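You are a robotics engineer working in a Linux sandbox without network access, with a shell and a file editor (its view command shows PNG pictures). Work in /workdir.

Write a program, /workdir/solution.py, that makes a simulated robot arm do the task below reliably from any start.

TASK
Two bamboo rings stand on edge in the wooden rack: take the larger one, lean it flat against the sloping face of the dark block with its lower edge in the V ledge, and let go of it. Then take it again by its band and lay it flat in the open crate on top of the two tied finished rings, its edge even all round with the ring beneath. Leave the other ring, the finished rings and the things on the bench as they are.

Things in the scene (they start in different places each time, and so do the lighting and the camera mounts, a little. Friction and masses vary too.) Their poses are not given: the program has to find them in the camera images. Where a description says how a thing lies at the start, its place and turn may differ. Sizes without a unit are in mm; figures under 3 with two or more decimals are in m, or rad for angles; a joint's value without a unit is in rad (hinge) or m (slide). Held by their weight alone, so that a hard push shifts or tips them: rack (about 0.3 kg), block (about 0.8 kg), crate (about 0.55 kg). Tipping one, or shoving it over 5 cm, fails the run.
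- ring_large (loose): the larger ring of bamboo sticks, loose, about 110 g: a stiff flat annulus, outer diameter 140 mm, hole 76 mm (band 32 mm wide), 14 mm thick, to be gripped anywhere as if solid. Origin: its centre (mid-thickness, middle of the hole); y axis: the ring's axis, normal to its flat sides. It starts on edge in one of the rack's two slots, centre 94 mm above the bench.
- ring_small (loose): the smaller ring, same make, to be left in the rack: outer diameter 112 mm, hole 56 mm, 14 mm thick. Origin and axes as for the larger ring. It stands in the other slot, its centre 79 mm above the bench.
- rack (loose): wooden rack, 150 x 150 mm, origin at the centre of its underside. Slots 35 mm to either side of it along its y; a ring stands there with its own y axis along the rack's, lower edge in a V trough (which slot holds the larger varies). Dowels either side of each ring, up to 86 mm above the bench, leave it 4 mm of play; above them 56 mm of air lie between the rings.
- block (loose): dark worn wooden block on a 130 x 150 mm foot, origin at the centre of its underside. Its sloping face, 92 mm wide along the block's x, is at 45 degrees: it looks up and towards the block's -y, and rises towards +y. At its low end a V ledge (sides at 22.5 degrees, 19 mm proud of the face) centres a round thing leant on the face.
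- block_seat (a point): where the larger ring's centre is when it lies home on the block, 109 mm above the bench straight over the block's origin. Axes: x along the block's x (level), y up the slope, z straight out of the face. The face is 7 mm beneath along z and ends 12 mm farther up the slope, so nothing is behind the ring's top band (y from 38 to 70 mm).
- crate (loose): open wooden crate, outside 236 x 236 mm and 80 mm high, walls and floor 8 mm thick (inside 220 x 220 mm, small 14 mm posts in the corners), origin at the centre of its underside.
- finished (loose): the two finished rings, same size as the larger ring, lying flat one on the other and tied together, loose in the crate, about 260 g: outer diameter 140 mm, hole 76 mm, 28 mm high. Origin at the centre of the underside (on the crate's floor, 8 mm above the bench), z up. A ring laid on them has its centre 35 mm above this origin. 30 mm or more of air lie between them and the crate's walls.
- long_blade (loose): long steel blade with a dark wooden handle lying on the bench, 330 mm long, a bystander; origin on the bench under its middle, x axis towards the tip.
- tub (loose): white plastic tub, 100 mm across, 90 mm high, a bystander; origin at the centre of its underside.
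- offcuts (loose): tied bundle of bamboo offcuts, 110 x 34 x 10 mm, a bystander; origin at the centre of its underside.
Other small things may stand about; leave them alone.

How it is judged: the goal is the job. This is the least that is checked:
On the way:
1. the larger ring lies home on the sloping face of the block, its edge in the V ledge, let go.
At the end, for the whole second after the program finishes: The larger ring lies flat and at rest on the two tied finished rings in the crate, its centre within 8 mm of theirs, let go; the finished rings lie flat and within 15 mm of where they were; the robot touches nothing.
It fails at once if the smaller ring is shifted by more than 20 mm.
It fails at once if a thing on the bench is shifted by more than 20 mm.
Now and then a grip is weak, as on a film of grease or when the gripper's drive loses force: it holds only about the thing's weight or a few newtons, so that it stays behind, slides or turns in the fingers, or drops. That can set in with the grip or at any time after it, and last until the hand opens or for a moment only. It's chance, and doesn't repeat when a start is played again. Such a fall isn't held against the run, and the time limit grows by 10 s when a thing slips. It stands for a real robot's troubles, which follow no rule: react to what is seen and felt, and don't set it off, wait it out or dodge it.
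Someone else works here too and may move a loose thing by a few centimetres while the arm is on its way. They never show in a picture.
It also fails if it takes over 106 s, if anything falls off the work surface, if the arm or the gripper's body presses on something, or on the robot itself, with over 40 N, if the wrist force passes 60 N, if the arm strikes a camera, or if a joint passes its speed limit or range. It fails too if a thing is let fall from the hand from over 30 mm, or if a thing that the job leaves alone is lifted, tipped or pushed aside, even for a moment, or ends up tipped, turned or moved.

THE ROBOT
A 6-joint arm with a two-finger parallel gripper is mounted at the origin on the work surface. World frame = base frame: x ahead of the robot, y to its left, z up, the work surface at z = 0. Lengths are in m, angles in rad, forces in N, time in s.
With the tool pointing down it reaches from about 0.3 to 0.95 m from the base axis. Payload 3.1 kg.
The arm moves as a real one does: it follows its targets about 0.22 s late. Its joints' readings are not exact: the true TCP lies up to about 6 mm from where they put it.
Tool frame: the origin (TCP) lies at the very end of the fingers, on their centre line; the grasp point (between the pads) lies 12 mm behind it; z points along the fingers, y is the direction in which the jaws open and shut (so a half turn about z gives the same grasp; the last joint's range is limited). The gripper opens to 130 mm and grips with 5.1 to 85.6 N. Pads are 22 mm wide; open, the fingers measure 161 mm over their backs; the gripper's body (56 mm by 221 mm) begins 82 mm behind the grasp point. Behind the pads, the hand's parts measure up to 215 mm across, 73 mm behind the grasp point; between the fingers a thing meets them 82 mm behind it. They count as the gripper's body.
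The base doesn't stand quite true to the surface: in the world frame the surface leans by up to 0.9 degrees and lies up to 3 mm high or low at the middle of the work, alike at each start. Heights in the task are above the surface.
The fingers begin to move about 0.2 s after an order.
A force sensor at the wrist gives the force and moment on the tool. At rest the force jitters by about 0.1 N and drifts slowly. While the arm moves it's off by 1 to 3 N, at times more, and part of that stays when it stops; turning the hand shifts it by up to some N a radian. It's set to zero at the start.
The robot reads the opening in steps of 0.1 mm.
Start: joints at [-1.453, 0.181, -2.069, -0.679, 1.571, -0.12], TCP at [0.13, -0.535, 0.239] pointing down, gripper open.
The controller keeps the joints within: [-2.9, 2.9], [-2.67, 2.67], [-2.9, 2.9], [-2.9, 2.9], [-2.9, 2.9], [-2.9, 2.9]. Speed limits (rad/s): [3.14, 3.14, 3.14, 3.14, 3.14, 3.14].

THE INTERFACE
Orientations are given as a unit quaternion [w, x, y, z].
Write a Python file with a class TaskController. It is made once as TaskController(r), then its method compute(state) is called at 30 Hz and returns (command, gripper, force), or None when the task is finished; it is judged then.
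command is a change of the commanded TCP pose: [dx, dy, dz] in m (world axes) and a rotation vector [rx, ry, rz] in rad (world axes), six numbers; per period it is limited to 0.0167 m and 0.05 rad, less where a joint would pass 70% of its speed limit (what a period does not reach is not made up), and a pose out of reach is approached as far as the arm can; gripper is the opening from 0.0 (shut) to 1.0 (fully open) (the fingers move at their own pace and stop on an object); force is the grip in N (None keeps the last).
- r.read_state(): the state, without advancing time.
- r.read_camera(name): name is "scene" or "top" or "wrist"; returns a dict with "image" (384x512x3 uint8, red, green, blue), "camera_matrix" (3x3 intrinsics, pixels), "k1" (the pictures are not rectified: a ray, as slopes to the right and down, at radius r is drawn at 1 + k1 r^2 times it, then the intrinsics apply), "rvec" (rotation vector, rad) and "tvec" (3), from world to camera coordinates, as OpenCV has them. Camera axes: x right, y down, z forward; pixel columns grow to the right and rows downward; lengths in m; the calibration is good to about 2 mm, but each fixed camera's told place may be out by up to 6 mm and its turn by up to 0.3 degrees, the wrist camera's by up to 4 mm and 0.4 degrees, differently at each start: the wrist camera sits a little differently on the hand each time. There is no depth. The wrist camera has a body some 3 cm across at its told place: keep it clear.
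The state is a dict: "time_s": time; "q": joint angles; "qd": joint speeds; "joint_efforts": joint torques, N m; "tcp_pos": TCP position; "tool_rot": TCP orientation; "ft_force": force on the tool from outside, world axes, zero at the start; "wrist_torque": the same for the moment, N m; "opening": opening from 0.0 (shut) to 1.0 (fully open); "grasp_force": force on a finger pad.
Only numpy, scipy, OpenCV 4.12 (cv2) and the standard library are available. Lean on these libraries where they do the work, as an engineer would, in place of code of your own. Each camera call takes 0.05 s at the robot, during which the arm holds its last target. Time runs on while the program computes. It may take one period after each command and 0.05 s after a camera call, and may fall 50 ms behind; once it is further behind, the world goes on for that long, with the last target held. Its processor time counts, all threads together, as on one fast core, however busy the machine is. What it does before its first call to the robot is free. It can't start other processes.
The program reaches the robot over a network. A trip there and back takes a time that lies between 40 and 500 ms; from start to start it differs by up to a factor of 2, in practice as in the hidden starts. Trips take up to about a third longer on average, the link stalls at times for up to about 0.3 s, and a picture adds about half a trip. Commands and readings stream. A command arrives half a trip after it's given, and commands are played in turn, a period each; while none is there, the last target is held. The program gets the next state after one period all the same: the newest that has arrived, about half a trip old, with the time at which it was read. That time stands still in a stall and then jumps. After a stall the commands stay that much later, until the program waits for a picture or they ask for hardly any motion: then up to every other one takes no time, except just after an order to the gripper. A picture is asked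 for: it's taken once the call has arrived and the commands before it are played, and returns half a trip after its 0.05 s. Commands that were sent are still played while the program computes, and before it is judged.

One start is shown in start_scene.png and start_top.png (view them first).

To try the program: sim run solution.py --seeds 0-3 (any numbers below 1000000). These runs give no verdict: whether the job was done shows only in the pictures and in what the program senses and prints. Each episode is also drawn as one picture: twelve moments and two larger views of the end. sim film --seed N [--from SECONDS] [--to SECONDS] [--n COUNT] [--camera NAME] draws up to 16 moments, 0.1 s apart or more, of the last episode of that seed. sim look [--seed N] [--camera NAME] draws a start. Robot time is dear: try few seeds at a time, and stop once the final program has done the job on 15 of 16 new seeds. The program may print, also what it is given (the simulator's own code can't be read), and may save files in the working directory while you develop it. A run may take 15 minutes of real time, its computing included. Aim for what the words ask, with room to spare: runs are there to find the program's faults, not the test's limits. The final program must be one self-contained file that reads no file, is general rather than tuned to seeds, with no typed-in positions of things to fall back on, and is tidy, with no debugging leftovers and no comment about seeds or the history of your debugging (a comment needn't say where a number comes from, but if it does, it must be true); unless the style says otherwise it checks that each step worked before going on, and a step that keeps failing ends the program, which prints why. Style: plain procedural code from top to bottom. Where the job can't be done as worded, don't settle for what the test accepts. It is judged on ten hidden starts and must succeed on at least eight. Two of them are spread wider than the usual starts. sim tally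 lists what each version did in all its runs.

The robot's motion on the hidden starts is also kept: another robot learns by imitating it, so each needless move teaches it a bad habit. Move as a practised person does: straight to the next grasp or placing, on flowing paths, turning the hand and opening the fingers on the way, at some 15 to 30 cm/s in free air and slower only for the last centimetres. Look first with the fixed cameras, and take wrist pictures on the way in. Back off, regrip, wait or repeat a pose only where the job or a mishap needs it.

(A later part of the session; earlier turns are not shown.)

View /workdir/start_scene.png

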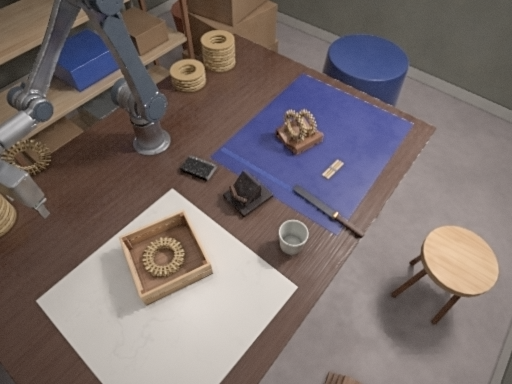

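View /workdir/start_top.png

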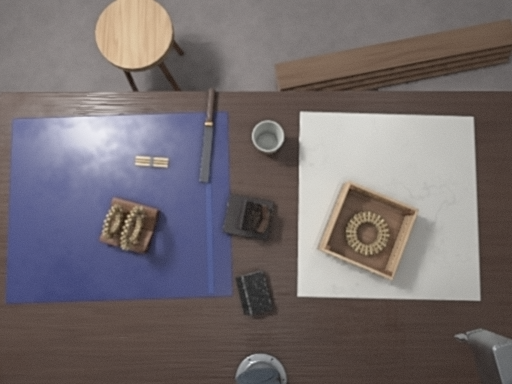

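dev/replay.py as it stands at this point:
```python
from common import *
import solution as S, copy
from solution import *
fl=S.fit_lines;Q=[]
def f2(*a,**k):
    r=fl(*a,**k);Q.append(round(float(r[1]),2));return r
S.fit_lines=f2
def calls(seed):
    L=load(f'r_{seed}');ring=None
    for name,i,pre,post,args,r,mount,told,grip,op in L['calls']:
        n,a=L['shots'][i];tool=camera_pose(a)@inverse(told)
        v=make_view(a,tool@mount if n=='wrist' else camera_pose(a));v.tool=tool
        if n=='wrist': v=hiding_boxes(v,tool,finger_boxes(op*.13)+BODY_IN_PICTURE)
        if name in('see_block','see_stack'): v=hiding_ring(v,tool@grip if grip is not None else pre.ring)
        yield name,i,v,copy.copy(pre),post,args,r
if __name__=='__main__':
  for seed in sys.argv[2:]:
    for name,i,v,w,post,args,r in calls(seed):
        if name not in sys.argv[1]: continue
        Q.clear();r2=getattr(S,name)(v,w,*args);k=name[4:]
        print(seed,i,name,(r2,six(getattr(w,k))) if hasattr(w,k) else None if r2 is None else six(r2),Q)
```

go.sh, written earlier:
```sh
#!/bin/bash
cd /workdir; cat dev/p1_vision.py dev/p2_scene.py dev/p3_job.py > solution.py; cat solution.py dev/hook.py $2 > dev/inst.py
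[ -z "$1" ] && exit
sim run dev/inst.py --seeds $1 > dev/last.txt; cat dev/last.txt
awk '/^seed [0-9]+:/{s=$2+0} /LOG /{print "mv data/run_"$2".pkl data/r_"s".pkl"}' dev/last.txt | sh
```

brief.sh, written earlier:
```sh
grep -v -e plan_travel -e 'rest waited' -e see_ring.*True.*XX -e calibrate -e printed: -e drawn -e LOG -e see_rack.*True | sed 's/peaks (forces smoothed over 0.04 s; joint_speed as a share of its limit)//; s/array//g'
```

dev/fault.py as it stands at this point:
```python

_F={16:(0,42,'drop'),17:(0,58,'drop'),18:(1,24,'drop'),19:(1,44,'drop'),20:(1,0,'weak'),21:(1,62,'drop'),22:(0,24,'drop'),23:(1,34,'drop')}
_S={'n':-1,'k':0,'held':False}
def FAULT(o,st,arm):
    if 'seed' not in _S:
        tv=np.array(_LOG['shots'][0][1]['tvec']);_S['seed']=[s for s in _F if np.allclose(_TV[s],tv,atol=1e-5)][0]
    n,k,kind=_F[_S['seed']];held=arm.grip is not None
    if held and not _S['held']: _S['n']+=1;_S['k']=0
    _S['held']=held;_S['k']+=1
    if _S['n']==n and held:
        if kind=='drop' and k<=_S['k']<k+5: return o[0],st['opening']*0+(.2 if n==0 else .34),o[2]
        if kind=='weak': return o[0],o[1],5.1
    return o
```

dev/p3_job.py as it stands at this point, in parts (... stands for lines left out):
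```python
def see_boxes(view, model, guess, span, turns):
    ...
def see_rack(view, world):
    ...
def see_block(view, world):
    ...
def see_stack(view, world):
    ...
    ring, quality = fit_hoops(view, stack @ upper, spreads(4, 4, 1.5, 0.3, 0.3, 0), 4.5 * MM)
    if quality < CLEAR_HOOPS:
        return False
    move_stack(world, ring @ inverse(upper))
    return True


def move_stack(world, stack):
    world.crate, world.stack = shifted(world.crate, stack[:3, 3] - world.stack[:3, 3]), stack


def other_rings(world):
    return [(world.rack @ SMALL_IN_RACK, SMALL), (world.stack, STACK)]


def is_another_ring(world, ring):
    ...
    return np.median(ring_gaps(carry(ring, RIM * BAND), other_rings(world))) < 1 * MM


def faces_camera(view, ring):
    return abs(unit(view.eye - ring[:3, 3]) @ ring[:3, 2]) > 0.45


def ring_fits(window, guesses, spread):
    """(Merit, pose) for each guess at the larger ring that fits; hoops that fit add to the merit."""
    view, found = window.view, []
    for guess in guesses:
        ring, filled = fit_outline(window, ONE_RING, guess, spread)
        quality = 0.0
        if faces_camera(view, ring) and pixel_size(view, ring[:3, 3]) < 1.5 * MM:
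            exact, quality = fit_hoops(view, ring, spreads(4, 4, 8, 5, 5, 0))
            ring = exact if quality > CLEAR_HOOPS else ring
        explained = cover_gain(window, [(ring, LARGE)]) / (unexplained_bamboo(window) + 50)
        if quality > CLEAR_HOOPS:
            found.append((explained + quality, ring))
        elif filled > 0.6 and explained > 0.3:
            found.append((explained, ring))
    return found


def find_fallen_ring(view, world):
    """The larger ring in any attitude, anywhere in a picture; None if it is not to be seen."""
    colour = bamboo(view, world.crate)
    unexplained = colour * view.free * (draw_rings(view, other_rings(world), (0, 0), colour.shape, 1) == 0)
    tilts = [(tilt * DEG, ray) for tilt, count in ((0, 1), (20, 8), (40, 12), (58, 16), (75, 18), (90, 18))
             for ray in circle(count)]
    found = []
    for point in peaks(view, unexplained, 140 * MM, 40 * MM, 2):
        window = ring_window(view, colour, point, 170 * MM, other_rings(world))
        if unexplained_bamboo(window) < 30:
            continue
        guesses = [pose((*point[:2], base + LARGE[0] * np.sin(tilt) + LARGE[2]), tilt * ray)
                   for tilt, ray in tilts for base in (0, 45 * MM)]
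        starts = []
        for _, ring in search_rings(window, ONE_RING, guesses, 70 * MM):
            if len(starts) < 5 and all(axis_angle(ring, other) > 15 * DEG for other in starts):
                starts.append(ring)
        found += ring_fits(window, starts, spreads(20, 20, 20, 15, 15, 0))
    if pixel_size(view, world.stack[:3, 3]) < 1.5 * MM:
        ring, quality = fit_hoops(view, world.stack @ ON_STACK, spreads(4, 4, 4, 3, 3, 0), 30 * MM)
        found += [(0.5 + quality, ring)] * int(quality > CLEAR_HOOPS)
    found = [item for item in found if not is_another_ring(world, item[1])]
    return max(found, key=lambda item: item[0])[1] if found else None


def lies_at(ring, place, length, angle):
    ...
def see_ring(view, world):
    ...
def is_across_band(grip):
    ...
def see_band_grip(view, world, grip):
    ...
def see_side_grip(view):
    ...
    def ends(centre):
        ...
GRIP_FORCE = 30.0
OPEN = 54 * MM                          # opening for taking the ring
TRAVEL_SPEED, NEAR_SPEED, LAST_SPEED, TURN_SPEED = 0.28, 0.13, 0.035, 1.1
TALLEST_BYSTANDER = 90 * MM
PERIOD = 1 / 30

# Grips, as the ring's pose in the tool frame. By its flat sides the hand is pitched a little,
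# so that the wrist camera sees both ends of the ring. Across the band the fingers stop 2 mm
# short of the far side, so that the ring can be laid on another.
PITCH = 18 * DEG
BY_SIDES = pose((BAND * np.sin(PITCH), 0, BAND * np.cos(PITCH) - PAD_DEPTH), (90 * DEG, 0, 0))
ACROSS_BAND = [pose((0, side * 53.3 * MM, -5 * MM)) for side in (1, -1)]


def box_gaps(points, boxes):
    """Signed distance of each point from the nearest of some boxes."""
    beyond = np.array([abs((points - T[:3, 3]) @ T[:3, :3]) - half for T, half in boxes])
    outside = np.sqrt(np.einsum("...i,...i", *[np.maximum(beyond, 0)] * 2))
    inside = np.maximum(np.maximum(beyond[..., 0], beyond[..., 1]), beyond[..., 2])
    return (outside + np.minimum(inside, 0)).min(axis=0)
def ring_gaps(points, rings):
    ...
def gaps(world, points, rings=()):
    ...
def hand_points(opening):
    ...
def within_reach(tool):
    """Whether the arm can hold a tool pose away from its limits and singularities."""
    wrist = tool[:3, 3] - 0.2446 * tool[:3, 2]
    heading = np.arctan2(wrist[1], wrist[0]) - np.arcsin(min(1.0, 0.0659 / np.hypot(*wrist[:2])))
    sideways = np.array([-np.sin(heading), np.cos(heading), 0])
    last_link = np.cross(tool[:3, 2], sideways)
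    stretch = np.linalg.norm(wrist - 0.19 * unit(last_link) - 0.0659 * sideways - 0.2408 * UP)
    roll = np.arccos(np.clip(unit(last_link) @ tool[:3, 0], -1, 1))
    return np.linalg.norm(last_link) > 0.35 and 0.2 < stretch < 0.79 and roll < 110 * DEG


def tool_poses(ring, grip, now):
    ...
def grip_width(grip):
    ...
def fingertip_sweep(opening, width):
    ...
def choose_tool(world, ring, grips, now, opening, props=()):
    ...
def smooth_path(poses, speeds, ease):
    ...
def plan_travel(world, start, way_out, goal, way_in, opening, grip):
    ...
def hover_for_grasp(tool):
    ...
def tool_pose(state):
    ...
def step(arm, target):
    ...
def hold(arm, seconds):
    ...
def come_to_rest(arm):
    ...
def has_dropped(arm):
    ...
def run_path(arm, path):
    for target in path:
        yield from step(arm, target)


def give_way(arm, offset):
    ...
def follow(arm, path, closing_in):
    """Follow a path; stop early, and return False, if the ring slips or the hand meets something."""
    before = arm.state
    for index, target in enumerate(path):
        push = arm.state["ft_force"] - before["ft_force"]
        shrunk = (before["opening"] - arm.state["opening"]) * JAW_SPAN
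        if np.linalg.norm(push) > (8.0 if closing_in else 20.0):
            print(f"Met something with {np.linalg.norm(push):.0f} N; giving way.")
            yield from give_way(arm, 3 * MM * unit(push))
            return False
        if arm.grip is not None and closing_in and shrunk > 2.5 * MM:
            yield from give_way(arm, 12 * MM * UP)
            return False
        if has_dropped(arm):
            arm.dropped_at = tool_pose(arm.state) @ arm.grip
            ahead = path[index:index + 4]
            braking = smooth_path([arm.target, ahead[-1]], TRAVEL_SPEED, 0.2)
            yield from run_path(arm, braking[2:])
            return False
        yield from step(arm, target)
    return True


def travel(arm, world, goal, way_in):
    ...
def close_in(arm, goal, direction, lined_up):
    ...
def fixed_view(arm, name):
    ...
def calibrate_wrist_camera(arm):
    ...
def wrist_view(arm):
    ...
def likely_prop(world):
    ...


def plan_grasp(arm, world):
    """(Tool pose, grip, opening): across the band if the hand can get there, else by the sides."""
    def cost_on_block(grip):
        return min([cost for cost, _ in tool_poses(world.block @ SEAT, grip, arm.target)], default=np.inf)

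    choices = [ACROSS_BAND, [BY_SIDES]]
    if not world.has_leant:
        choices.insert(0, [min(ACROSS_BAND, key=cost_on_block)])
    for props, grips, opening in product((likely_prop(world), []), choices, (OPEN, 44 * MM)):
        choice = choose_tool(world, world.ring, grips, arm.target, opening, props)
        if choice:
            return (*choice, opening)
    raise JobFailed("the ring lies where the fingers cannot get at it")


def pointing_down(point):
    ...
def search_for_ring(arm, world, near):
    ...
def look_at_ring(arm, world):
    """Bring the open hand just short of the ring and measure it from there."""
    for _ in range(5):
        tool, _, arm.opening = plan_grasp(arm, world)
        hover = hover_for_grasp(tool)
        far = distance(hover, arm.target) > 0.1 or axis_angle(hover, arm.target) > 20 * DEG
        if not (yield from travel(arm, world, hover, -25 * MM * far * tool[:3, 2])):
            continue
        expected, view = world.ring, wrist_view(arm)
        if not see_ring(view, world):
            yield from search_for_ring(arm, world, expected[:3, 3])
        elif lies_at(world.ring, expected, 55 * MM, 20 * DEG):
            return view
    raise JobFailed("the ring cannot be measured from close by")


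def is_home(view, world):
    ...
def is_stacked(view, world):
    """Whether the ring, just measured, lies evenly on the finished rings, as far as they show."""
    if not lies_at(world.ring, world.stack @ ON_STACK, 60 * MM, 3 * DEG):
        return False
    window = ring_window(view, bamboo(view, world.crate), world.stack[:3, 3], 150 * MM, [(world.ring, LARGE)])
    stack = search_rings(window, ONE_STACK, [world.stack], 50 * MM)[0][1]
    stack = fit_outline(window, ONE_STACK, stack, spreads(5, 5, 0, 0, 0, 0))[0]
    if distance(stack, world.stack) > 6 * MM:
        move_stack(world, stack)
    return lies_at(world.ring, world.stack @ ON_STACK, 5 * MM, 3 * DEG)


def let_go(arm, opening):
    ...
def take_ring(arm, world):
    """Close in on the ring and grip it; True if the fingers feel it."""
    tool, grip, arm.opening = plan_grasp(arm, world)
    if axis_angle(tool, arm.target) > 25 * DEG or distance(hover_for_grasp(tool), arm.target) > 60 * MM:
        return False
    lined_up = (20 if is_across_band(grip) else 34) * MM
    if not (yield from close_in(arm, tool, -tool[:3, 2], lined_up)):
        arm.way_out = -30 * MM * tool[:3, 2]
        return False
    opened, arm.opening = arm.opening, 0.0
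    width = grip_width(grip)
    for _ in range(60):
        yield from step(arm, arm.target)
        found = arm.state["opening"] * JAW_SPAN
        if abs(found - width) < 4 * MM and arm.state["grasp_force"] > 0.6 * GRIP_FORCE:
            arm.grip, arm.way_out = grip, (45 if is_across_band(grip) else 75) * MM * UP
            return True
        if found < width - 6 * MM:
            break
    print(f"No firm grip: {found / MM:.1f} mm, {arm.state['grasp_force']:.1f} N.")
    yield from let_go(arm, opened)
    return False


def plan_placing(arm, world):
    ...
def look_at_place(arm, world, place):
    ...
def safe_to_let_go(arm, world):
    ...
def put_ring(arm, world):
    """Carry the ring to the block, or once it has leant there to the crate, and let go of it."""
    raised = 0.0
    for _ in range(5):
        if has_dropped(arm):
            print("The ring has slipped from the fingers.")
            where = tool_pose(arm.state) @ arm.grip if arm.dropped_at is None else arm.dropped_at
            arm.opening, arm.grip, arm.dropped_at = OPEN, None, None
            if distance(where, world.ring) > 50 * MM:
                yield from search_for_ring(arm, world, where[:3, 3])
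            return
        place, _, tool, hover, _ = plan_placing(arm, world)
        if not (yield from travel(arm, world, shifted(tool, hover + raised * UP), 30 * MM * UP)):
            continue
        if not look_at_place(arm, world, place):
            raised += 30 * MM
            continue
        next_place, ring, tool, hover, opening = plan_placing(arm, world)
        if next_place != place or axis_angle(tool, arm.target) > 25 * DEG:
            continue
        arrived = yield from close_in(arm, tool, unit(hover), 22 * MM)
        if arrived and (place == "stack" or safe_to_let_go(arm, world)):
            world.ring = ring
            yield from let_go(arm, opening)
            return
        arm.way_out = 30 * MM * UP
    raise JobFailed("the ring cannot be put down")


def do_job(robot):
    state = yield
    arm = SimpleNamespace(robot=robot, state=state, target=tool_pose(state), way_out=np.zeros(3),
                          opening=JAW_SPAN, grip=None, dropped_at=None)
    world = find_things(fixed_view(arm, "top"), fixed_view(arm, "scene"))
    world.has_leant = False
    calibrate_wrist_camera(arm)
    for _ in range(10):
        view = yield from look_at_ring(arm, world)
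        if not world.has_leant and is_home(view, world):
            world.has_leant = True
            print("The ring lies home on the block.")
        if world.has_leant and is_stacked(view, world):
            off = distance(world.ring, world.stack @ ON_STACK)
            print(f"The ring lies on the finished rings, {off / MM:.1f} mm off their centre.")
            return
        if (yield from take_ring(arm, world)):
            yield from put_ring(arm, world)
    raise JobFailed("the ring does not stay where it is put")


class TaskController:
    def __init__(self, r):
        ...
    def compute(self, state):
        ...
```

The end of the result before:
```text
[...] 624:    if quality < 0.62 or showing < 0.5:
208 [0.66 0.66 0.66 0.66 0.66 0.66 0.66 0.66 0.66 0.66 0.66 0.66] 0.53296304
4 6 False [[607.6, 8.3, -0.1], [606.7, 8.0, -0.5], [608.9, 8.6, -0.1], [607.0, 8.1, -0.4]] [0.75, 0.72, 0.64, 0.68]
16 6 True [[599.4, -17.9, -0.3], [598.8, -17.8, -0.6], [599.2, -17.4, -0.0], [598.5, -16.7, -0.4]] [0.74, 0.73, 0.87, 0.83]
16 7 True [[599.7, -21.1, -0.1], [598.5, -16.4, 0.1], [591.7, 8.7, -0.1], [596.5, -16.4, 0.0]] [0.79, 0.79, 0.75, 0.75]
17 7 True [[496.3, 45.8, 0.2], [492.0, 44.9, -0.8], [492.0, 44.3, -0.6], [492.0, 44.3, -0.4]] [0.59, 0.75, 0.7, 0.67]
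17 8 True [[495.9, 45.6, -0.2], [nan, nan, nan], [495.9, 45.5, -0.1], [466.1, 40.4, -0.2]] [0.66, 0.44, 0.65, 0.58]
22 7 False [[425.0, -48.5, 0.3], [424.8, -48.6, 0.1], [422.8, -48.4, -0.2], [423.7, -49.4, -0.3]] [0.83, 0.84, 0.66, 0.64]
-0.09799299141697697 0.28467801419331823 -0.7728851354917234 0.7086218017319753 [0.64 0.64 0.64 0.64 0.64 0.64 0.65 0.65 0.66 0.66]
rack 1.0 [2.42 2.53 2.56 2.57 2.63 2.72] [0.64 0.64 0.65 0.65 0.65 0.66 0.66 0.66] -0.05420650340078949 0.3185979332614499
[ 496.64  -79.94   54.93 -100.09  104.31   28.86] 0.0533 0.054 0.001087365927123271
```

```bash
cd /workdir/dev; python3 - <<'E'
s=open('fault.py').read()
a=s.index('_F=');b=s.index('_S=')
s=s[:a]+"_F={16:(0,52,'drop'),17:(0,36,'slide'),18:(1,24,'drop'),19:(1,54,'drop'),20:(1,30,'slide'),21:(1,62,'drop'),22:(1,48,'drop'),23:(0,38,'drop')}\n"+s[b:]
s=s.replace("        if kind=='weak'","        if kind=='slide' and _S['k']==k: return o[0],st['opening']+.006,o[2]\n        if kind=='weak'")
open('fault.py','w').write(s)
E
./go.sh 16-23 dev/fault.py | sh brief.sh | cut -c1-150
```

```text
seed 16: ran (32.6 s, 2.28 s of it while the program computed)
  : {'wrist_N': 5.54, 'joint_speed': 0.46}; upsets: ['block was moved 20 mm at 4.8 s']
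    [6.09] see_ring (0.11s) True [529.5 255.7  93.7] moved [ 0.9  8.4 -0.3  0.1 -0.2  0.4] q 0.68
    [8.01] take True 13.9 30.0 err [ 0.3  0.5 -0.3  0.1 -0.   0.2] F [ 1.  -0.8  0. ]
    The ring has slipped from the fingers.
    [12.55] find_fallen_ring (0.70s) (([497.7, 124.5,   6. ]), ([  0.6,  -0.5, 100. ]))
    [12.55] see_block (0.24s) True [598.3 -18.    0.4] moved [24.4  4.8  0.3 -0.   0.1 -0.1] q 0.77
    [15.62] see_ring (0.02s) True [497.9 122.1   7.9] moved [ 0.2 -2.4  1.9 -0.5  0.2  0. ] q 0.93
    [17.45] take True 32.3 29.4 err [ 0.2 -1.5 -0.6 -0.1  0.  -0.4] F [ 0.2 -0.2  0.4]
    [20.03] see_band_grip (0.01s) [ 0.3 -0.  -0.4 -0.1  0.4  0. ] q 0.91 open 32.2
    [20.03] see_block (0.22s) True [599.5 -18.7  -0.4] moved [ 1.1 -0.7 -0.7 -0.  -0.   0.3] q 0.91
    [21.98] see_band_grip (0.01s) [-0.   0.  -0.1 -0.2  0.2  0. ] q 0.88 open 32.2
    [21.98] see_block (0.20s) True [598.5 -17.6  -0.2] moved [-1.   1.1  0.2 -0.1 -0.   0.3] q 0.72
    [23.9] see_ring (0.02s) True [600.  -18.4 109.8] moved [ 0.4  0.6 -0.3  0.1  0.1  0.1] q 0.93
    [23.9] is_home (0.00s) True [ 1.2 -0.3  1.5] 0.2
    The ring lies home on the block.
    [25.68] take True 32.3 28.5 err [ 0.4 -0.7  1.1 -0.  -0.  -0. ] F [ 0.  -0.2 -0.5]
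    [27.94] see_band_grip (0.02s) [-1.1  0.7  1.6 -0.6 -0.1 -0. ] q 0.88 open 32.3
    [27.94] see_stack (0.03s) True [ 613.5 -247.5   22.7] moved [ 5.2  9.7  0.6 -0.   0.   0. ] q 0.8
    [31.1] see_ring (0.02s) True [ 613.3 -247.9   43.7] moved [-0.2 -0.4 -1.1  0.1  0.5 -0. ] q 0.93
    The ring lies on the finished rings, 0.5 mm off their centre.
seed 17: ran (26.18 s, 0.93 s of it while the program computed)
  : {'wrist_N': 11.3, 'joint_speed': 0.33}
    [6.79] see_ring (0.10s) True [576.2 262.1  94.1] moved [ 4.7 -4.1  0.1 -0.2  0.   0.7] q 0.69
    [8.78] take True 13.9 30.0 err [ 0.2  0.4 -0.2  0.  -0.   0.1] F [-0.  -0.1  0.3]
    [11.49] see_block (0.06s) True [490.1  45.4   0.1] moved [ 3.1 -1.2 -0.1  0.   0.   0.3] q 0.73
    [13.12] see_block (0.07s) True [489.9  44.9   0.1] moved [-0.2 -0.5 -0.  -0.1  0.1  0.5] q 0.76
    [16.66] see_ring (0.02s) True [491.1  43.8 110.4] moved [ 0.8 -1.3 -0.1 -0.3 -0.6 -0.5] q 0.89
    [16.66] is_home (0.00s) True [ 0.8 -0.   1.9] 1.2
    The ring lies home on the block.
    [18.46] take True 32.2 27.8 err [ 0.2  0.3 -0.4  0.2 -0.  -0.1] F [-1.6 -0.1  2.8]
    [21.49] see_band_grip (0.01s) [-0.5  0.4 -0.4  0.  -0.7  0. ] q 0.9 open 32.2
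    [21.49] see_stack (0.02s) True [ 508.7 -374.3   21.7] moved [ 7.1 -1.1 -0.3 -0.  -0.   0. ] q 0.8
    [24.71] see_ring (0.02s) True [ 508.9 -375.2   44.1] moved [ 0.2 -0.9  0.2  0.  -0.1  0. ] q 0.93
    The ring lies on the finished rings, 1.7 mm off their centre.
seed 18: ran (43.15 s, 2.17 s of it while the program computed)
  : {'wrist_N': 3.56, 'joint_speed': 0.34}; upsets: ['block was moved 35 mm at 27.2 s']
    [7.47] see_ring (0.10s) True [436.  417.2  94. ] moved [-6.9  0.8  0.  -0.  -0.1 -0. ] q 0.68
    [9.53] take True 13.9 30.0 err [ 0.1  0.4 -0.1  0.  -0.   0.1] F [ 0.5 -0.5  0.2]
    The ring has slipped from the fingers.
    [12.49] see_ring (0.08s) True [437.4 416.6  94.3] moved [ 1.3 -0.6  0.3  0.1  0.  -0.2] q 0.64
    [14.48] take True 13.9 30.5 err [-0.3  0.4 -0.9  0.   0.  -0. ] F [ 2.8 -0.2 -5. ]
    The ring has slipped from the fingers.
    [18.66] find_fallen_ring (0.69s) (([436.6, 413. ,  90. ]), ([-34.6, -90.2,  26. ]))
    [21.81] see_ring (0.13s) True [437.1 418.4  94. ] moved [ 0.5  5.4  4.  20.9 13.3 -4.5] q 0.68
    [23.96] take True 13.9 30.0 err [-0.7  0.5 -0.2  0.   0.   0.1] F [-0.2  0.   0. ]
    [27.7] see_block (0.29s) True [456.7   1.4   0.1] moved [27.3 15.5  0.4  0.   0.1 -0.9] q 0.77
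    [29.8] see_block (0.08s) True [455.8   1.   -0.1] moved [-0.9 -0.4 -0.3 -0.   0.1  0. ] q 0.7
    [33.35] see_ring (0.02s) True [460.1   3.1 110.9] moved [ 3.2  2.1  0.3 -0.5 -0.1  0. ] q 0.93
    [33.35] is_home (0.00s) True [4.3 2.2 0.6] 0.5
    The ring lies home on the block.
    [35.18] take True 32.3 28.8 err [-0.3  0.3 -0.6  0.2  0.  -0.1] F [-1.   0.4  0.2]
    [38.24] see_band_grip (0.01s) [-0.7  0.5 -0.6 -0.3 -0.4 -0. ] q 0.88 open 32.2
    [38.24] see_stack (0.03s) True [ 436.  -383.6   21.8] moved [ 1.3 -1.3 -0.3  0.1 -0.   0. ] q 0.79
    [41.59] see_ring (0.02s) True [ 435.8 -384.5   45.3] moved [-0.2 -0.9  1.3  0.1 -0.4 -0. ] q 0.93
    The ring lies on the finished rings, 2.7 mm off their centre.
seed 19: ran (33.97 s, 1.83 s of it while the program computed)
  : {'wrist_N': 8.73, 'joint_speed': 0.34}
    [6.55] see_ring (0.11s) True [569.4 296.6  93.6] moved [-9.3 -0.6 -0.4  0.  -0.   2. ] q 0.7
    [8.5] take True 13.9 30.5 err [ 0.2  0.5 -0.2  0.  -0.   0. ] F [ 2.8 -1.2 -5.6]
    [11.34] see_block (0.07s) True [592.1  35.   -0.3] moved [-7.8  1.2 -0.4 -0.  -0.1 -0.3] q 0.75
    [12.97] see_block (0.08s) True [591.6  34.8  -0.5] moved [-0.5 -0.2 -0.2 -0.1  0.1  0.1] q 0.81
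    [16.33] see_ring (0.02s) True [592.6  35.9 109. ] moved [ 0.6  1.2 -1.1 -0.2 -0.2 -0.2] q 0.93
    [16.33] is_home (0.00s) True [ 1.   1.  -0.2] 0.5
    The ring lies home on the block.
    [18.13] take True 32.3 28.8 err [ 0.1  0.1 -0.6  0.2 -0.  -0.1] F [-0.6  1.7  1.2]
    The ring has slipped from the fingers.
    [23.27] find_fallen_ring (0.84s) (([ 561.2, -353.1,   64.7]), ([ -5.9, -32. ,  94.6]))
    [25.72] see_ring (0.02s) True [ 559.6 -352.4   63. ] moved [-1.6  0.7 -1.6  1.3  0.9  0.4] q 0.93
    [27.48] take True 32.9 28.9 err [ 0.2  1.  -1.4  0.1 -0.   0.1] F [0.5 0.4 0.2]
    [29.32] see_band_grip (0.02s) [-0.5  0.9 -3.4  0.4 -0.9 -0. ] q 0.91 open 32.9
    [29.32] see_stack (0.03s) True [ 553.1 -386.3   21.2] moved [-6.9  1.4 -0.5 -0.  -0.1  0. ] q 0.79
    [32.44] see_ring (0.02s) True [ 554.3 -386.8   44.2] moved [ 1.2 -0.5  0.8  0.8 -0.1  0. ] q 0.93
    The ring lies on the finished rings, 2.4 mm off their centre.
seed 20: ran (29.71 s, 1.32 s of it while the program computed)
  : {'wrist_N': 2.65, 'joint_speed': 0.35}; upsets: ['block was moved 26 mm at 5.2 s']
    [7.03] see_ring (0.12s) True [554.1 292.   93.8] moved [-2.6  8.8 -0.2  0.2 -0.   0.1] q 0.7
    [9.09] take True 13.9 30.2 err [ 0.2  0.4 -0.1  0.  -0.   0.1] F [ 2.  -2.1 -3.2]
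    [12.18] see_block (0.34s) True [459.   77.8   0.5] moved [-22.5  24.7   0.3   0.1   0.   -0.5] q 0.71
    [14.65] see_block (0.08s) True [456.4  76.9  -0.2] moved [-2.6 -0.9 -0.7 -0.1  0.1  1.6] q 0.85
    [16.34] see_block (0.07s) True [456.   76.5  -0.2] moved [-0.4 -0.4  0.  -0.1  0.1  0.1] q 0.86
    [19.86] see_ring (0.03s) True [458.   78.5 111.9] moved [ 1.4  1.9  1.7 -0.7 -0.6 -0.8] q 0.89
    [19.86] is_home (0.00s) True [1.2 3.7 0.7] 1.2
    The ring lies home on the block.
    [21.66] take True 33.5 19.2 err [-0.1  0.1 -0.4  0.1 -0.  -0. ] F [-0.3 -4.9 -3.6]
    [24.29] see_band_grip (0.02s) [-0.2  0.1 -0.2  0.  -1.9  0. ] q 0.88 open 32.9
    [24.29] see_stack (0.02s) True [ 493.  -189.5   22.3] moved [-1.4 11.3  0.   0.  -0.   0. ] q 0.77
    [28.14] see_ring (0.02s) True [ 493.  -189.1   43.7] moved [-0.   0.3 -0.8  0.8  0.4  0. ] q 0.93
    The ring lies on the finished rings, 0.5 mm off their centre.
seed 21: ran (29.38 s, 1.68 s of it while the program computed)
  : {'wrist_N': 4.08, 'joint_speed': 0.32}
    [6.76] see_ring (0.11s) True [504.9 236.4  94.1] moved [-11.3  -1.2   0.1   0.   -0.    2.3] q 0.68
    [8.87] take True 13.9 30.0 err [ 0.2  0.4 -0.1  0.1 -0.   0.1] F [-0.4  1.1  0.5]
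    [12.1] see_block (0.08s) True [567.5 -53.1  -0. ] moved [-6.8 -1.3 -0.1  0.1 -0.   2.8] q 0.77
    [13.79] see_block (0.07s) True [567.3 -53.2   0.1] moved [-0.1 -0.   0.1 -0.3  0.1  0.3] q 0.79
    [17.34] see_ring (0.02s) True [569.5 -52.4 110. ] moved [ 2.   1.2 -0.4 -0.7 -0.5 -0.3] q 0.93
    [17.34] is_home (0.00s) True [2.1 0.7 0.6] 0.9
    The ring lies home on the block.
    [19.16] take True 32.8 29.0 err [-0.5  0.3 -0.8  0.2  0.1 -0.1] F [-1.3  2.   3.2]
    [21.82] see_band_grip (0.02s) [ 0.3  0.2 -0.9  0.2  0.1 -0. ] q 0.91 open 32.6
    [21.82] see_stack (0.02s) True [ 566.5 -337.2   22.5] moved [-3.6  1.1  0.3  0.   0.   0. ] q 0.79
    The ring has slipped from the fingers.
    [25.36] find_fallen_ring (0.65s) (([ 570.3, -338. ,   43.1]), ([ -1. ,   0.4, 100. ]))
    [27.82] see_ring (0.02s) True [ 569.4 -337.9   43.1] moved [-0.9  0.1 -0.1  0.3  0.8  0. ] q 0.93
    The ring lies on the finished rings, 3.0 mm off their centre.
seed 22: ran (34.71 s, 1.68 s of it while the program computed)
  : {'wrist_N': 8.8, 'joint_speed': 0.32}
    [6.66] see_ring (0.10s) True [532.1 224.3  94.7] moved [ 1.3  5.7  0.7 -0.4 -0.1  0.8] q 0.69
    [8.62] take True 13.9 30.0 err [-0.4  0.6 -0.7 -0.   0.   0.1] F [-0.2  0.2  0.1]
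    [11.65] see_block (0.06s) True [424.6 -47.9  -0.3] moved [-2.4  6.1 -0.3  0.  -0.1 -0.1] q 0.76
    [13.22] see_block (0.06s) True [425.2 -48.    0.1] moved [ 0.6 -0.1  0.5 -0.   0.   0.3] q 0.83
    [16.61] see_ring (0.02s) True [427.2 -47.4 111.4] moved [ 2.8  0.9  1.4 -0.8 -0.4 -0.5] q 0.93
    [16.61] is_home (0.00s) True [2.  2.3 0.9] 1.2
    The ring lies home on the block.
    [18.4] take True 32.6 28.9 err [ 0.1  0.1 -0.4  0.1 -0.1 -0.1] F [ 2.5  0.7 -1.2]
    The ring has slipped from the fingers.
    [22.72] find_fallen_ring (0.63s) (([ 578.7, -318. ,   42.8]), ([  0.1,   0.1, 100. ]))
    [25.02] see_ring (0.02s) True [ 577.8 -317.5   43.6] moved [-1.   0.6  0.8  0.2  0.  -0. ] q 0.93
    [25.02] take False 54.0 0.0 err [ 0.6  0.2  1.9  0.1 -0.2 -0. ] F [0. 0. 0.]
    [26.73] see_ring (0.02s) True [ 577.5 -318.1   43.2] moved [-0.3 -0.7 -0.4  0.7  0.7  0. ] q 0.93
    [28.43] take True 33.0 29.0 err [ 0.1  1.  -0.8  0.   0.   0.1] F [-0.7  0.7  0.1]
    [30.13] see_band_grip (0.02s) [-0.1  0.4 -0.8  0.  -1.5  0. ] q 0.88 open 32.8
    [30.13] see_stack (0.02s) True [ 586.8 -321.3   21.6] moved [-0.8 -0.8 -0.4  0.  -0.   0. ] q 0.77
    [33.2] see_ring (0.02s) True [ 587.5 -321.5   43. ] moved [ 0.7 -0.2 -0.8  0.5  0.7  0. ] q 0.93
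    The ring lies on the finished rings, 0.9 mm off their centre.
seed 23: ran (38.15 s, 2.0 s of it while the program computed)
  : {'wrist_N': 4.01, 'joint_speed': 0.34}; upsets: ['block was moved 27 mm at 5.4 s']
    [7.46] see_ring (0.11s) True [592.  348.3  93.4] moved [-6.3  6.1 -0.6 -1.6  0.2 -0.1] q 0.86
    [9.57] take True 13.9 29.9 err [ 0.2  0.4  0.   0.  -0.   0.1] F [-0.   0.8 -0.3]
    The ring has slipped from the fingers.
    [14.06] find_fallen_ring (0.59s) (([593.2, 346.1,  82.7]), ([13.7, 99. ,  2. ]))
    [16.47] see_ring (0.09s) True [593.6 346.5  94.2] moved [  0.4   0.4  11.5 172.5 -24.8 -30.6] q 0.65
    [18.38] take True 13.9 30.0 err [-0.2  1.   0.   0.1  0.1  0. ] F [-0.2  0.3 -0. ]
    [22.11] see_block (0.26s) True [432.7 146.6   0. ] moved [15.3 23.8  0.   0.1 -0.  -0.4] q 0.66
    [24.18] see_block (0.06s) True [432. 146.  -0.] moved [-0.7 -0.5 -0.  -0.1  0.1  0.4] q 0.75
    [27.71] see_ring (0.02s) True [433.7 147.9 110.9] moved [ 1.1  1.7  0.5 -0.8  0.2  0.1] q 0.93
    [27.71] is_home (0.00s) True [ 1.4  2.8 -0.1] 0.8
    The ring lies home on the block.
    [29.63] take True 32.5 31.2 err [-0.2  0.2 -0.2  0.1 -0.1  0. ] F [-1.9  0.3  0.2]
    [32.79] see_band_grip (0.02s) [-1.2  0.6  1.8  0.7 -0.4  0. ] q 0.85 open 32.1
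    [32.79] see_stack (0.03s) True [ 611.4 -228.4   21.8] moved [ 0.3  7.9 -0.3 -0.  -0.   0. ] q 0.79
    [36.6] see_ring (0.02s) True [ 611.8 -228.5   42.6] moved [ 0.5 -0.  -1.3  0.4  0.5 -0. ] q 0.93
    The ring lies on the finished rings, 0.5 mm off their centre.
8 run
```

```bash
cd /workdir/dev; export OMP_NUM_THREADS=1; python3 - <<'E'
s=open('p3_job.py').read()
s=s.replace('''        move_stack(world, stack)
    return lies_at(world.ring, world.stack @ ON_STACK, 5 * MM, 3 * DEG)
''','''        move_stack(world, stack)
    off = (world.ring - stack @ ON_STACK)[:3, 3]
    return np.hypot(*off[:2]) < 5 * MM and abs(off[2]) < 5 * MM
''')
a=s.index("        if arm.grip is not None and closing_in and shrunk");b=s.index("        yield from step(arm, target)\n    return True")
s=s[:a]+'''        if has_dropped(arm) or (arm.grip is not None and shrunk > (2.5 if closing_in else 5) * MM):
            arm.slipped_at = tool_pose(arm.state) @ arm.grip
            if closing_in:
                yield from give_way(arm, 12 * MM * UP)
            else:
                yield from run_path(arm, smooth_path([arm.target, path[index:index + 4][-1]], TRAVEL_SPEED, 0.2)[2:])
            return False
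'''+s[b:]
s=s.replace('''            where = tool_pose(arm.state) @ arm.grip if arm.dropped_at is None else arm.dropped_at
            arm.opening, arm.grip, arm.dropped_at = OPEN, None, None
''','''            where = tool_pose(arm.state) @ arm.grip if arm.slipped_at is None else arm.slipped_at
            arm.opening, arm.grip, arm.slipped_at = OPEN, None, None
''').replace("dropped_at=None","slipped_at=None")
s=s.replace('''            return
        place, _, tool, hover, _ = plan_placing''','''            return
        arm.slipped_at = None
        if is_across_band(arm.grip) and abs(arm.state["opening"] * JAW_SPAN - grip_width(BY_SIDES)) < 3 * MM:
            print("The ring has swung down and now hangs by its sides.")
            arm.grip, arm.way_out = BY_SIDES, 60 * MM * UP
        place, _, tool, hover, _ = plan_placing''')
open('p3_job.py','w').write(s)
E
./go.sh; cat > t5.py <<'E'
from replay import *
def ik(T):
    W=T[:3,3]-.2446*T[:3,2];h=np.arctan2(W[1],W[0])-np.arcsin(.0659/np.hypot(*W[:2]));s=np.array([-np.sin(h),np.cos(h),0]);o=np.array([np.cos(h),np.sin(h),0])
    l=unit(np.cross(T[:3,2],s));E=W-.19*l-.0659*s-.2408*UP;r=np.linalg.norm(E)
    q3=-np.arccos((r*r-.4694**2-.3491**2)/(2*.4694*.3491));q2=np.arctan2(E@o,E[2])-np.arctan2(.3491*np.sin(-q3),.4694+.3491*np.cos(q3))
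    return [h,q2,q3,np.arctan2(l@o,l[2])-q2+q3,np.arccos(T[:3,2]@s),np.arctan2(l@T[:3,1],l@T[:3,0])]
st=load('st_0')['state'];print(ik(tool_of(st)),st['q'])
rng=np.random.default_rng(0);n=0;bad=0;V=[];G=[]
U=rng.uniform
while n<250:
    w=SimpleNamespace(rack=on_bench((U(.33,.69),U(.14,.52)),(U(-70,70)+180*rng.integers(2))*DEG),block=on_bench((U(.36,.72),U(-.15,.18)),U(-40,40)*DEG),crate=on_bench((U(.38,.72),U(-.5,-.15)),U(-45,45)*DEG),has_leant=False)
    if distance(w.rack,w.block)<.2 or distance(w.block,w.crate)<.235 or w.rack[1,3]-w.block[1,3]<.12 or w.block[1,3]-w.crate[1,3]<.15: continue
    n+=1;w.stack=w.crate@pose((U(-.01,.01),U(-.01,.01),.022));w.ring=w.rack@LARGE_IN_RACK
    arm=SimpleNamespace(target=tool_of(st),grip=None);P=[]
    try:
        tool,grip,op=plan_grasp(arm,w);P.append(plan_travel(w,arm.target,np.zeros(3),hover_for_grasp(tool),-.025*tool[:3,2],op,None))
        arm.target=tool;arm.grip=grip;pl,ring,t2,hv,op=plan_placing(arm,w);P.append(plan_travel(w,tool,.075*UP,shifted(t2,hv),.03*UP,0.014,grip));G.append(gaps(w,carry(t2,hand_points(op))).min())
        w.ring=ring;arm.target=t2;arm.grip=None;t3,grip,op=plan_grasp(arm,w);P.append(plan_travel(w,t2,-.048*t2[:3,2],hover_for_grasp(t3),-.025*t3[:3,2],op,None));assert is_across_band(grip)
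        w.has_leant=True;arm.target=t3;arm.grip=grip;pl,ring,t4,hv,op=plan_placing(arm,w);P.append(plan_travel(w,t3,.045*UP,shifted(t4,hv),.03*UP,0.033,grip));assert pl=='stack'
        Qs=[np.array([ik(T) for T in p]) for p in P];v=max(abs(np.diff(q,axis=0)).max()*30 for q in Qs);m=max(abs(q).max() for q in Qs);V.append((v,m,max(p[:,2,3].max() for p in P)))
        if not(v<2.1 and m<2.7): print('joint',v,m,six(w.rack),six(w.block))
    except Exception as e: bad+=1;print(repr(e),len(P),six(w.rack),six(w.block),six(w.crate))
print(bad,np.max(V,0),np.sort(G)[:8]*1000)
for s in range(0,24,3):
    d=load(f'st_{s}');top,scene=[make_view(d[n],camera_pose(d[n])) for n in('top','scene')];w=find_things(top,scene)
    r=find_fallen_ring(top,w);print(s,None if r is None else (round(distance(r,w.ring)*1000),round(axis_angle(r,w.ring)/DEG)),end=' ')
    w2=copy.copy(w);w2.stack=w.ring;r=find_fallen_ring(top,w2);print(None if r is None else (round(distance(r,w.stack)*1000),round(axis_angle(r,w.stack)/DEG)))
E
python3 t5.py
```

```text
[np.float64(-1.4545497410419523), np.float64(0.18507139054446065), np.float64(-2.06950283674964), np.float64(-0.6771952627224227), np.float64(1.5730527303108846), np.float64(0.12004529060774297)] [-1.45  0.18 -2.07 -0.68  1.57 -0.12]
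joint 0.9962516048864722 2.7230476992975112 [613.36 230.96   0.     0.     0.    52.71] [381.08 -39.08   0.     0.     0.   -27.98]
joint 2.1970592781818543 2.3366715223525025 [628.73 143.78   0.     0.     0.   -18.89] [594.94 -59.63   0.     0.     0.    16.21]
joint 1.6594020701908585 2.7497757632388184 [648.03 439.91   0.     0.     0.     7.96] [440.08  34.06   0.     0.     0.   -39.03]
joint 1.546209138262784 2.765021243687926 [588.56 291.42   0.     0.     0.    -0.14] [431.58 156.74   0.     0.     0.   -24.03]
joint 2.123502638724075 2.483291493273692 [518.6  503.41   0.     0.     0.    30.33] [699.25 114.74   0.     0.     0.   -30.21]
joint 1.205718029321634 2.7221097891740365 [ 682.17  299.46    0.     -0.     -0.   -111.73] [425.76 108.09   0.     0.     0.   -18.26]
joint 2.4212170184749304 2.591249323899064 [549.64 145.34   0.     0.     0.   -54.36] [ 487.32 -146.07    0.      0.      0.     34.39]
joint 1.1566825006354997 2.707992380471093 [507.21 395.24   0.     0.     0.   161.94] [376.57 168.19   0.     0.     0.     1.81]
AssertionError() 3 [380.98 444.37   0.     0.     0.   -35.85] [382.05  48.6    0.     0.     0.   -28.28] [ 397.96 -209.31    0.      0.      0.     -9.25]
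joint 1.1009722229213148 2.737650636393139 [ 602.34  365.79    0.     -0.     -0.   -174.51] [363.55 108.66   0.     0.     0.    -9.28]
joint 2.217204214218065 2.7229357325510803 [562.69 424.31   0.     0.     0.   117.05] [492.85 129.59   0.     0.     0.   -39.85]
AssertionError() 3 [620.92 266.22   0.     0.     0.     8.28] [379.98  31.76   0.     0.     0.   -37.78] [ 450.47 -343.24    0.      0.      0.      2.14]
AssertionError() 3 [ 347.52  389.31    0.     -0.     -0.   -114.43] [383.1  100.75   0.     0.     0.   -21.71] [ 672.82 -495.75    0.      0.      0.    -27.53]
AssertionError() 3 [662.38 430.71   0.     0.     0.   164.28] [377.29  66.59   0.     0.     0.   -39.05] [ 397.82 -491.89    0.      0.      0.      6.58]
joint 1.256566515198314 2.729689976831584 [542.35 499.76   0.     0.     0.   166.27] [420.68 125.18   0.     0.     0.   -13.75]
joint 2.150450119000422 2.3312663465137193 [ 587.36  182.      0.     -0.     -0.   -111.16] [716.75 -52.25   0.     0.     0.    -3.13]
joint 1.93878817231103 2.7374907672009687 [424.28 478.2    0.     0.     0.   -21.97] [ 407.   -132.7     0.      0.      0.     27.22]
joint 1.2538991273838818 2.737415372708054 [636.6  312.49   0.     0.     0.    59.63] [387.64 160.34   0.     0.     0.    -8.57]
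joint 1.0914336895177579 2.7434420995302924 [ 402.02  469.7     0.     -0.     -0.   -131.33] [407.14  -6.96   0.     0.     0.   -34.76]
joint 1.188022431160245 2.7072956020637484 [639.29 471.64   0.     0.     0.    24.59] [366.72  -6.61   0.     0.     0.    33.73]
joint 1.6466450533794363 2.734184897153797 [ 419.78  317.41    0.     -0.     -0.   -120.18] [ 442.91 -123.09    0.      0.      0.     36.26]
joint 1.2535431757881366 2.725623757612622 [631.34 298.9    0.     0.     0.   -39.83] [421.49 131.35   0.     0.     0.   -13.32]
AssertionError() 3 [367.   371.29   0.     0.     0.   171.33] [406.2  106.81   0.     0.     0.   -38.01] [ 450.6  -394.81    0.      0.      0.    -30.2 ]
joint 1.0403110334445653 2.73023088832749 [618.06 384.7    0.     0.     0.    -5.03] [377.43  95.4    0.     0.     0.   -11.42]
AssertionError() 3 [ 383.98  412.04    0.     -0.     -0.   -172.23] [364.19  86.32   0.     0.     0.   -23.71] [ 391.72 -280.14    0.      0.      0.      4.11]
joint 1.0265255235813986 2.723937449639009 [536.1  339.59   0.     0.     0.    12.71] [391.82 -46.62   0.     0.     0.   -32.89]
AssertionError() 3 [641.6  262.7    0.     0.     0.   118.65] [362.47 112.38   0.     0.     0.   -19.84] [ 518.09 -255.93    0.      0.      0.    -42.94]
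joint 1.4003150719350543 2.723130883993438 [345.74 216.88   0.     0.     0.    34.37] [ 372.47 -124.86    0.      0.      0.     20.44]
joint 1.9962825603015766 2.7899221934615204 [398.45 419.06   0.     0.     0.    69.84] [454.88 111.71   0.     0.     0.   -35.49]
joint 2.7442237050572427 2.8346741055578506 [491.14 384.66   0.     0.     0.   129.56] [455.05 162.47   0.     0.     0.   -39.91]
joint 1.3865857550143001 2.7284716148949153 [575.51 432.22   0.     0.     0.    51.87] [452.8    3.62   0.     0.     0.   -38.03]
7 [2.74 2.83 0.29] [15.71 18.77 19.74 21.02 21.54 22.   22.25 23.17]
0 (50, 1) (11, 4)
3 (32, 34) (10, 3)
6 (64, 4) (40, 1)
9 (77, 2) (20, 4)
12 (36, 0) (14, 4)
15 (39, 4) (8, 2)
18 (56, 31) (8, 4)
21 (40, 13) (15, 1)
```

```bash
cd /workdir/dev; export OMP_NUM_THREADS=1; python3 - <<'E'
s=open('p3_job.py').read()
s=s.replace('''for side in (1, -1)]
''','''for side in (1, -1)]
ASLANT_BAND = [pose((0, side * 53.3 * MM, -4 * MM), (0, lean * DEG, 0)) for side in (1, -1) for lean in (12, -12)]
''',1)
s=s.replace("choices = [ACROSS_BAND, [BY_SIDES]]","choices = [ACROSS_BAND, ASLANT_BAND, [BY_SIDES]]").replace("0.2 < stretch","0.18 < stretch")
s=s.replace('''            return (*choice, opening)
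    raise JobFailed("the ring lies where the fingers cannot get at it")''','''            return (*choice, opening)
    return None''').replace('if the hand can get there, else by the sides."""','if possible, else by the sides, else None."""')
s=s.replace('''        tool, _, arm.opening = plan_grasp(arm, world)
        hover =''','''        grasp = plan_grasp(arm, world)
        if grasp is None:
            yield from search_for_ring(arm, world, world.ring[:3, 3])
            continue
        tool, _, arm.opening = grasp
        hover =''').replace("the ring cannot be measured from close by","the open hand cannot get close to the ring and measure it")
s=s.replace('''    tool, grip, arm.opening = plan_grasp(arm, world)
''','''    grasp = plan_grasp(arm, world)
    if grasp is None:
        return False
    tool, grip, arm.opening = grasp
''')
a=s.index('def ring_fits');b=s.index('def find_fallen_ring')
s=s[:a]+'''def above_bench(view, ring):
    """A ring that seems to dip into the bench is nearer to the camera than that."""
    dip = -carry(ring, RIM * LARGE[0])[:, 2].min() + LARGE[2] * abs(ring[2, 2])
    towards_camera = view.eye - ring[:3, 3]
    return shifted(ring, towards_camera * max(dip, 0) / towards_camera[2])


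def ring_fits(window, guesses):
    """(Merit, pose) for each guess at the larger ring that fits; hoops that fit add to the merit."""
    view, found = window.view, []
    for guess in guesses:
        close = pixel_size(view, guess[:3, 3]) < 1.5 * MM
        ring, filled = fit_outline(window, ONE_RING, guess, spreads(*[20 if close else 5] * 3, 15, 15, 0))
        ring, quality = above_bench(view, ring), 0.0
        if close and faces_camera(view, ring):
            exact, quality = fit_hoops(view, ring, spreads(4, 4, 8, 5, 5, 0))
            ring = exact if quality > CLEAR_HOOPS else ring
        explained = cover_gain(window, [(ring, LARGE)]) / (unexplained_bamboo(window) + 50)
        if quality > CLEAR_HOOPS:
            found.append((explained + quality, ring))
        elif filled > 0.6 and explained > 0.3:
            found.append((explained, ring))
    return found


'''+s[b:]
s=s.replace("ring_fits(window, starts, spreads(20, 20, 20, 15, 15, 0))","ring_fits(window, starts)")
open('p3_job.py','w').write(s)
s=open('fault.py').read()
a=s.index('_F=');b=s.index('_S=')
s=s[:a]+"_F={16:(0,40,'slide'),17:(0,46,'drop'),19:(1,44,'drop'),22:(1,30,'slide')}\n"+s[b:]
s=s.replace("st['opening']+.006","st['opening']+.016")
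s+='''
_ff=find_fallen_ring
def find_fallen_ring(view,world):
    if _S.get('seed')==19 and not _S.get('blind'): _S['blind']=1;return None
    return _ff(view,world)
'''
open('fault.py','w').write(s)
E
./go.sh; python3 t5.py | grep -v '^joint'; ./go.sh 16,17,19,22 dev/fault.py | sh brief.sh | cut -c1-150
```

```text
[np.float64(-1.4545497410419523), np.float64(0.18507139054446065), np.float64(-2.06950283674964), np.float64(-0.6771952627224227), np.float64(1.5730527303108846), np.float64(0.12004529060774297)] [-1.45  0.18 -2.07 -0.68  1.57 -0.12]
AssertionError() 3 [662.38 430.71   0.     0.     0.   164.28] [377.29  66.59   0.     0.     0.   -39.05] [ 397.82 -491.89    0.      0.      0.      6.58]
1 [2.74 2.83 0.29] [15.71 18.77 19.74 21.02 21.54 22.   22.25 23.17]
0 (25, 0) (11, 4)
3 (30, 34) (1, 6)
6 (32, 33) (13, 2)
9 (13, 1) (11, 3)
12 (29, 28) (11, 4)
15 (25, 4) (10, 3)
18 (22, 30) (11, 4)
21 (25, 13) (14, 1)
seed 16: ran (24.53 s, 1.28 s of it while the program computed)
  : {'wrist_N': 2.76, 'joint_speed': 0.35}; upsets: ['block was moved 20 mm at 4.7 s']
    [6.03] see_ring (0.11s) True [529.4 255.7  93.7] moved [ 0.8  8.4 -0.3  0.1 -0.2  0.4] q 0.68
    [7.97] take True 13.9 30.0 err [ 0.3  0.6 -0.3  0.1 -0.   0.2] F [ 0.1 -0.4 -0.3]
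    [10.72] see_side_grip (0.01s) [4.9 0.  3.2]
    [10.72] see_block (0.34s) True [597.4 -17.   -0.3] moved [23.4  5.8 -0.3 -0.   0.1 -0.5] q 0.78
    [12.55] see_side_grip (0.00s) [4.2 0.  4.4]
    [12.55] see_block (0.07s) True [597.3 -17.1   0.2] moved [-0.  -0.2  0.5 -0.   0.   0.5] q 0.72
    [15.85] see_ring (0.02s) True [597.3 -16.6 109.9] moved [-0.3  0.6 -0.2 -0.3  0.4  0.5] q 0.93
    [15.85] is_home (0.00s) True [-0.1  0.8  0.1] 0.3
    The ring lies home on the block.
    [17.62] take True 32.2 27.8 err [-0.4  0.6 -0.9  0.2  0.1 -0.2] F [ 0.3 -0.5  1.6]
    [19.89] see_band_grip (0.02s) [-0.3  0.7 -1.2 -0.3 -0.6  0. ] q 0.91 open 32.2
    [19.89] see_stack (0.03s) True [ 613.5 -247.5   22.6] moved [ 5.2  9.7  0.6 -0.   0.   0. ] q 0.8
    [23.07] see_ring (0.02s) True [ 613.5 -248.    43.7] moved [-0.  -0.5 -1.1 -0.   0.3 -0. ] q 0.93
    The ring lies on the finished rings, 0.5 mm off their centre.
seed 17: ran (34.51 s, 2.17 s of it while the program computed)
  : {'wrist_N': 7.32, 'joint_speed': 0.3}
    [6.8] see_ring (0.10s) True [576.1 262.   94.1] moved [ 4.5 -4.2  0.1 -0.3  0.   0.6] q 0.7
    [8.79] take True 13.9 30.0 err [ 0.2  0.5 -0.2  0.  -0.   0.1] F [ 0.1 -0.1  0.4]
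    The ring has slipped from the fingers.
    [13.37] find_fallen_ring (0.74s) (([541.1, -23.9,  51.7]), ([ 37.5, -51.4,  77.1]))
    [13.37] see_block (0.06s) True [490.   44.3  -0.2] moved [ 2.9 -2.3 -0.4  0.1  0.   1. ] q 0.78
    [16.27] see_ring (0.02s) True [540.7 -23.7  51.4] moved [-0.4  0.2 -0.3  0.5 -0.2 -0.4] q 0.93
    [16.27] is_home (0.00s) False [ 38.2 -93.9  13. ] 17.7
    [18.05] take True 32.9 28.9 err [ 0.2  1.3 -1.5  0.2 -0.   0. ] F [ 0.3 -0.1 -0. ]
    [20.61] see_band_grip (0.02s) [-0.5  0.2 -1.2 -0.9  0.6  0. ] q 0.87 open 32.8
    [20.61] see_block (0.25s) True [490.3  44.4  -0.2] moved [ 0.3  0.1 -0.  -0.2 -0.1 -0.7] q 0.71
    [22.75] see_band_grip (0.02s) [ 0.5 -0.1 -1.  -0.1  1.9 -0. ] q 0.9 open 32.8
    [22.75] see_block (0.28s) True [489.3  45.5  -0.1] moved [-1.   1.1  0.1 -0.   0.1  0.4] q 0.73
    [24.88] see_ring (0.02s) True [491.6  44.  111.6] moved [ 1.3 -0.1  1.5 -0.2 -0.9 -0.9] q 0.93
    [24.88] is_home (0.00s) True [2.  0.6 3.3] 1.6
    The ring lies home on the block.
    [26.74] take True 32.7 29.0 err [ 0.4 -0.7  0.9 -0.  -0.1  0. ] F [ 0.2  0.2 -0.5]
    [29.79] see_band_grip (0.02s) [-1.   0.5  6.2  1.1 -0.8  0. ] q 0.91 open 31.8
    [29.79] see_stack (0.03s) True [ 508.7 -374.2   21.9] moved [ 7.2 -1.1 -0.1 -0.   0.   0. ] q 0.77
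    [32.98] see_ring (0.02s) True [ 508.7 -375.3   43.8] moved [-0.1 -1.1 -0.2 -0.3  0.3 -0. ] q 0.93
    The ring lies on the finished rings, 1.4 mm off their centre.
seed 19: ran (39.28 s, 2.08 s of it while the program computed)
  : {'wrist_N': 9.44, 'joint_speed': 0.39}
    [6.55] see_ring (0.10s) True [569.4 296.6  93.6] moved [-9.3 -0.6 -0.4  0.  -0.   2. ] q 0.7
    [8.5] take True 13.9 30.5 err [ 0.2  0.5 -0.2  0.  -0.   0. ] F [ 2.8 -1.2 -5.6]
    [11.34] see_block (0.08s) True [592.1  35.   -0.3] moved [-7.8  1.2 -0.4 -0.  -0.1 -0.4] q 0.76
    [12.94] see_block (0.07s) True [591.6  34.8  -0.5] moved [-0.5 -0.2 -0.2 -0.1  0.1  0.2] q 0.81
    [16.32] see_ring (0.02s) True [592.5  36.  109. ] moved [ 0.5  1.3 -1.1 -0.6 -0.2 -0.1] q 0.93
    [16.32] is_home (0.00s) True [ 1.   1.  -0.3] 0.6
    The ring lies home on the block.
    [18.12] take True 32.3 28.7 err [ 0.1  0.  -0.5  0.2 -0.1 -0.1] F [-0.3  0.3 -0.4]
    The ring has slipped from the fingers.
    [24.47] find_fallen_ring (0.44s) (([ 574.6, -177.7,   35.3]), ([23.8, -1.5, 97.1]))
    [28.14] find_fallen_ring (0.65s) (([ 569.3, -180.1,    6.1]), ([  0.3,  -1.2, 100. ]))
    [28.14] see_ring (0.67s) True [ 569.3 -180.1    6.1] moved [ -5.3  -2.4 -29.1  -0.2 -13.6  -0.2] q 0.79
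    [28.14] take False 54.0 0.0 err [-0.5  0.1  0.2  0.1 -0.2 -0. ] F [0. 0. 0.]
    [30.23] see_ring (0.02s) True [ 568.9 -180.     6.5] moved [-0.4  0.1  0.4  0.5 -0.1 -0. ] q 0.94
    [32.11] take True 32.8 28.6 err [ 0.   0.5 -0.2  0.1 -0.1  0. ] F [0.2 0.3 0.2]
    [34.64] see_band_grip (0.02s) [-1.6  0.7  0.7  2.7 -1.5 -0. ] q 0.88 open 32.0
    [34.64] see_stack (0.02s) True [ 553.3 -386.    21.2] moved [-6.7  1.7 -0.6 -0.  -0.1  0. ] q 0.8
    [37.75] see_ring (0.02s) True [ 554.8 -388.2   44.1] moved [ 1.5 -2.2  0.7  0.9  0.   0. ] q 0.93
    The ring lies on the finished rings, 3.3 mm off their centre.
seed 22: ran (26.22 s, 1.07 s of it while the program computed)
  : {'wrist_N': 7.82, 'joint_speed': 0.32}
    [6.66] see_ring (0.10s) True [532.1 224.3  94.7] moved [ 1.3  5.7  0.7 -0.4 -0.1  0.8] q 0.69
    [8.62] take True 13.9 30.0 err [-0.4  0.6 -0.6 -0.   0.   0.1] F [-0.5  0.1  0.8]
    [11.67] see_block (0.08s) True [424.4 -47.9  -0.1] moved [-2.5  6.  -0.1  0.1  0.   0. ] q 0.78
    [13.21] see_block (0.06s) True [425.3 -48.    0.2] moved [ 0.9 -0.1  0.4 -0.1 -0.1  0.1] q 0.85
    [16.6] see_ring (0.02s) True [427.1 -47.6 111.4] moved [ 2.6  0.8  1.1 -0.8 -0.4 -0.5] q 0.93
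    [16.6] is_home (0.00s) True [1.8 2.  1. ] 1.0
    The ring lies home on the block.
    [18.39] take True 32.3 28.3 err [ 0.   0.  -0.5  0.1 -0.1 -0.1] F [ 0.7  0.1 -0.8]
    [21.06] see_band_grip (0.02s) [-1.1  0.1  1.7  2.9 -2.6  0. ] q 0.91 open 32.3
    [21.06] see_stack (0.03s) True [ 586.9 -321.2   21.8] moved [ 2.8  8.6 -0.2  0.  -0.   0. ] q 0.77
    [24.73] see_ring (0.02s) True [ 587.6 -322.    43.2] moved [ 0.8 -0.8 -0.9  0.4  0.4  0. ] q 0.93
    The ring lies on the finished rings, 1.2 mm off their centre.
4 run
```

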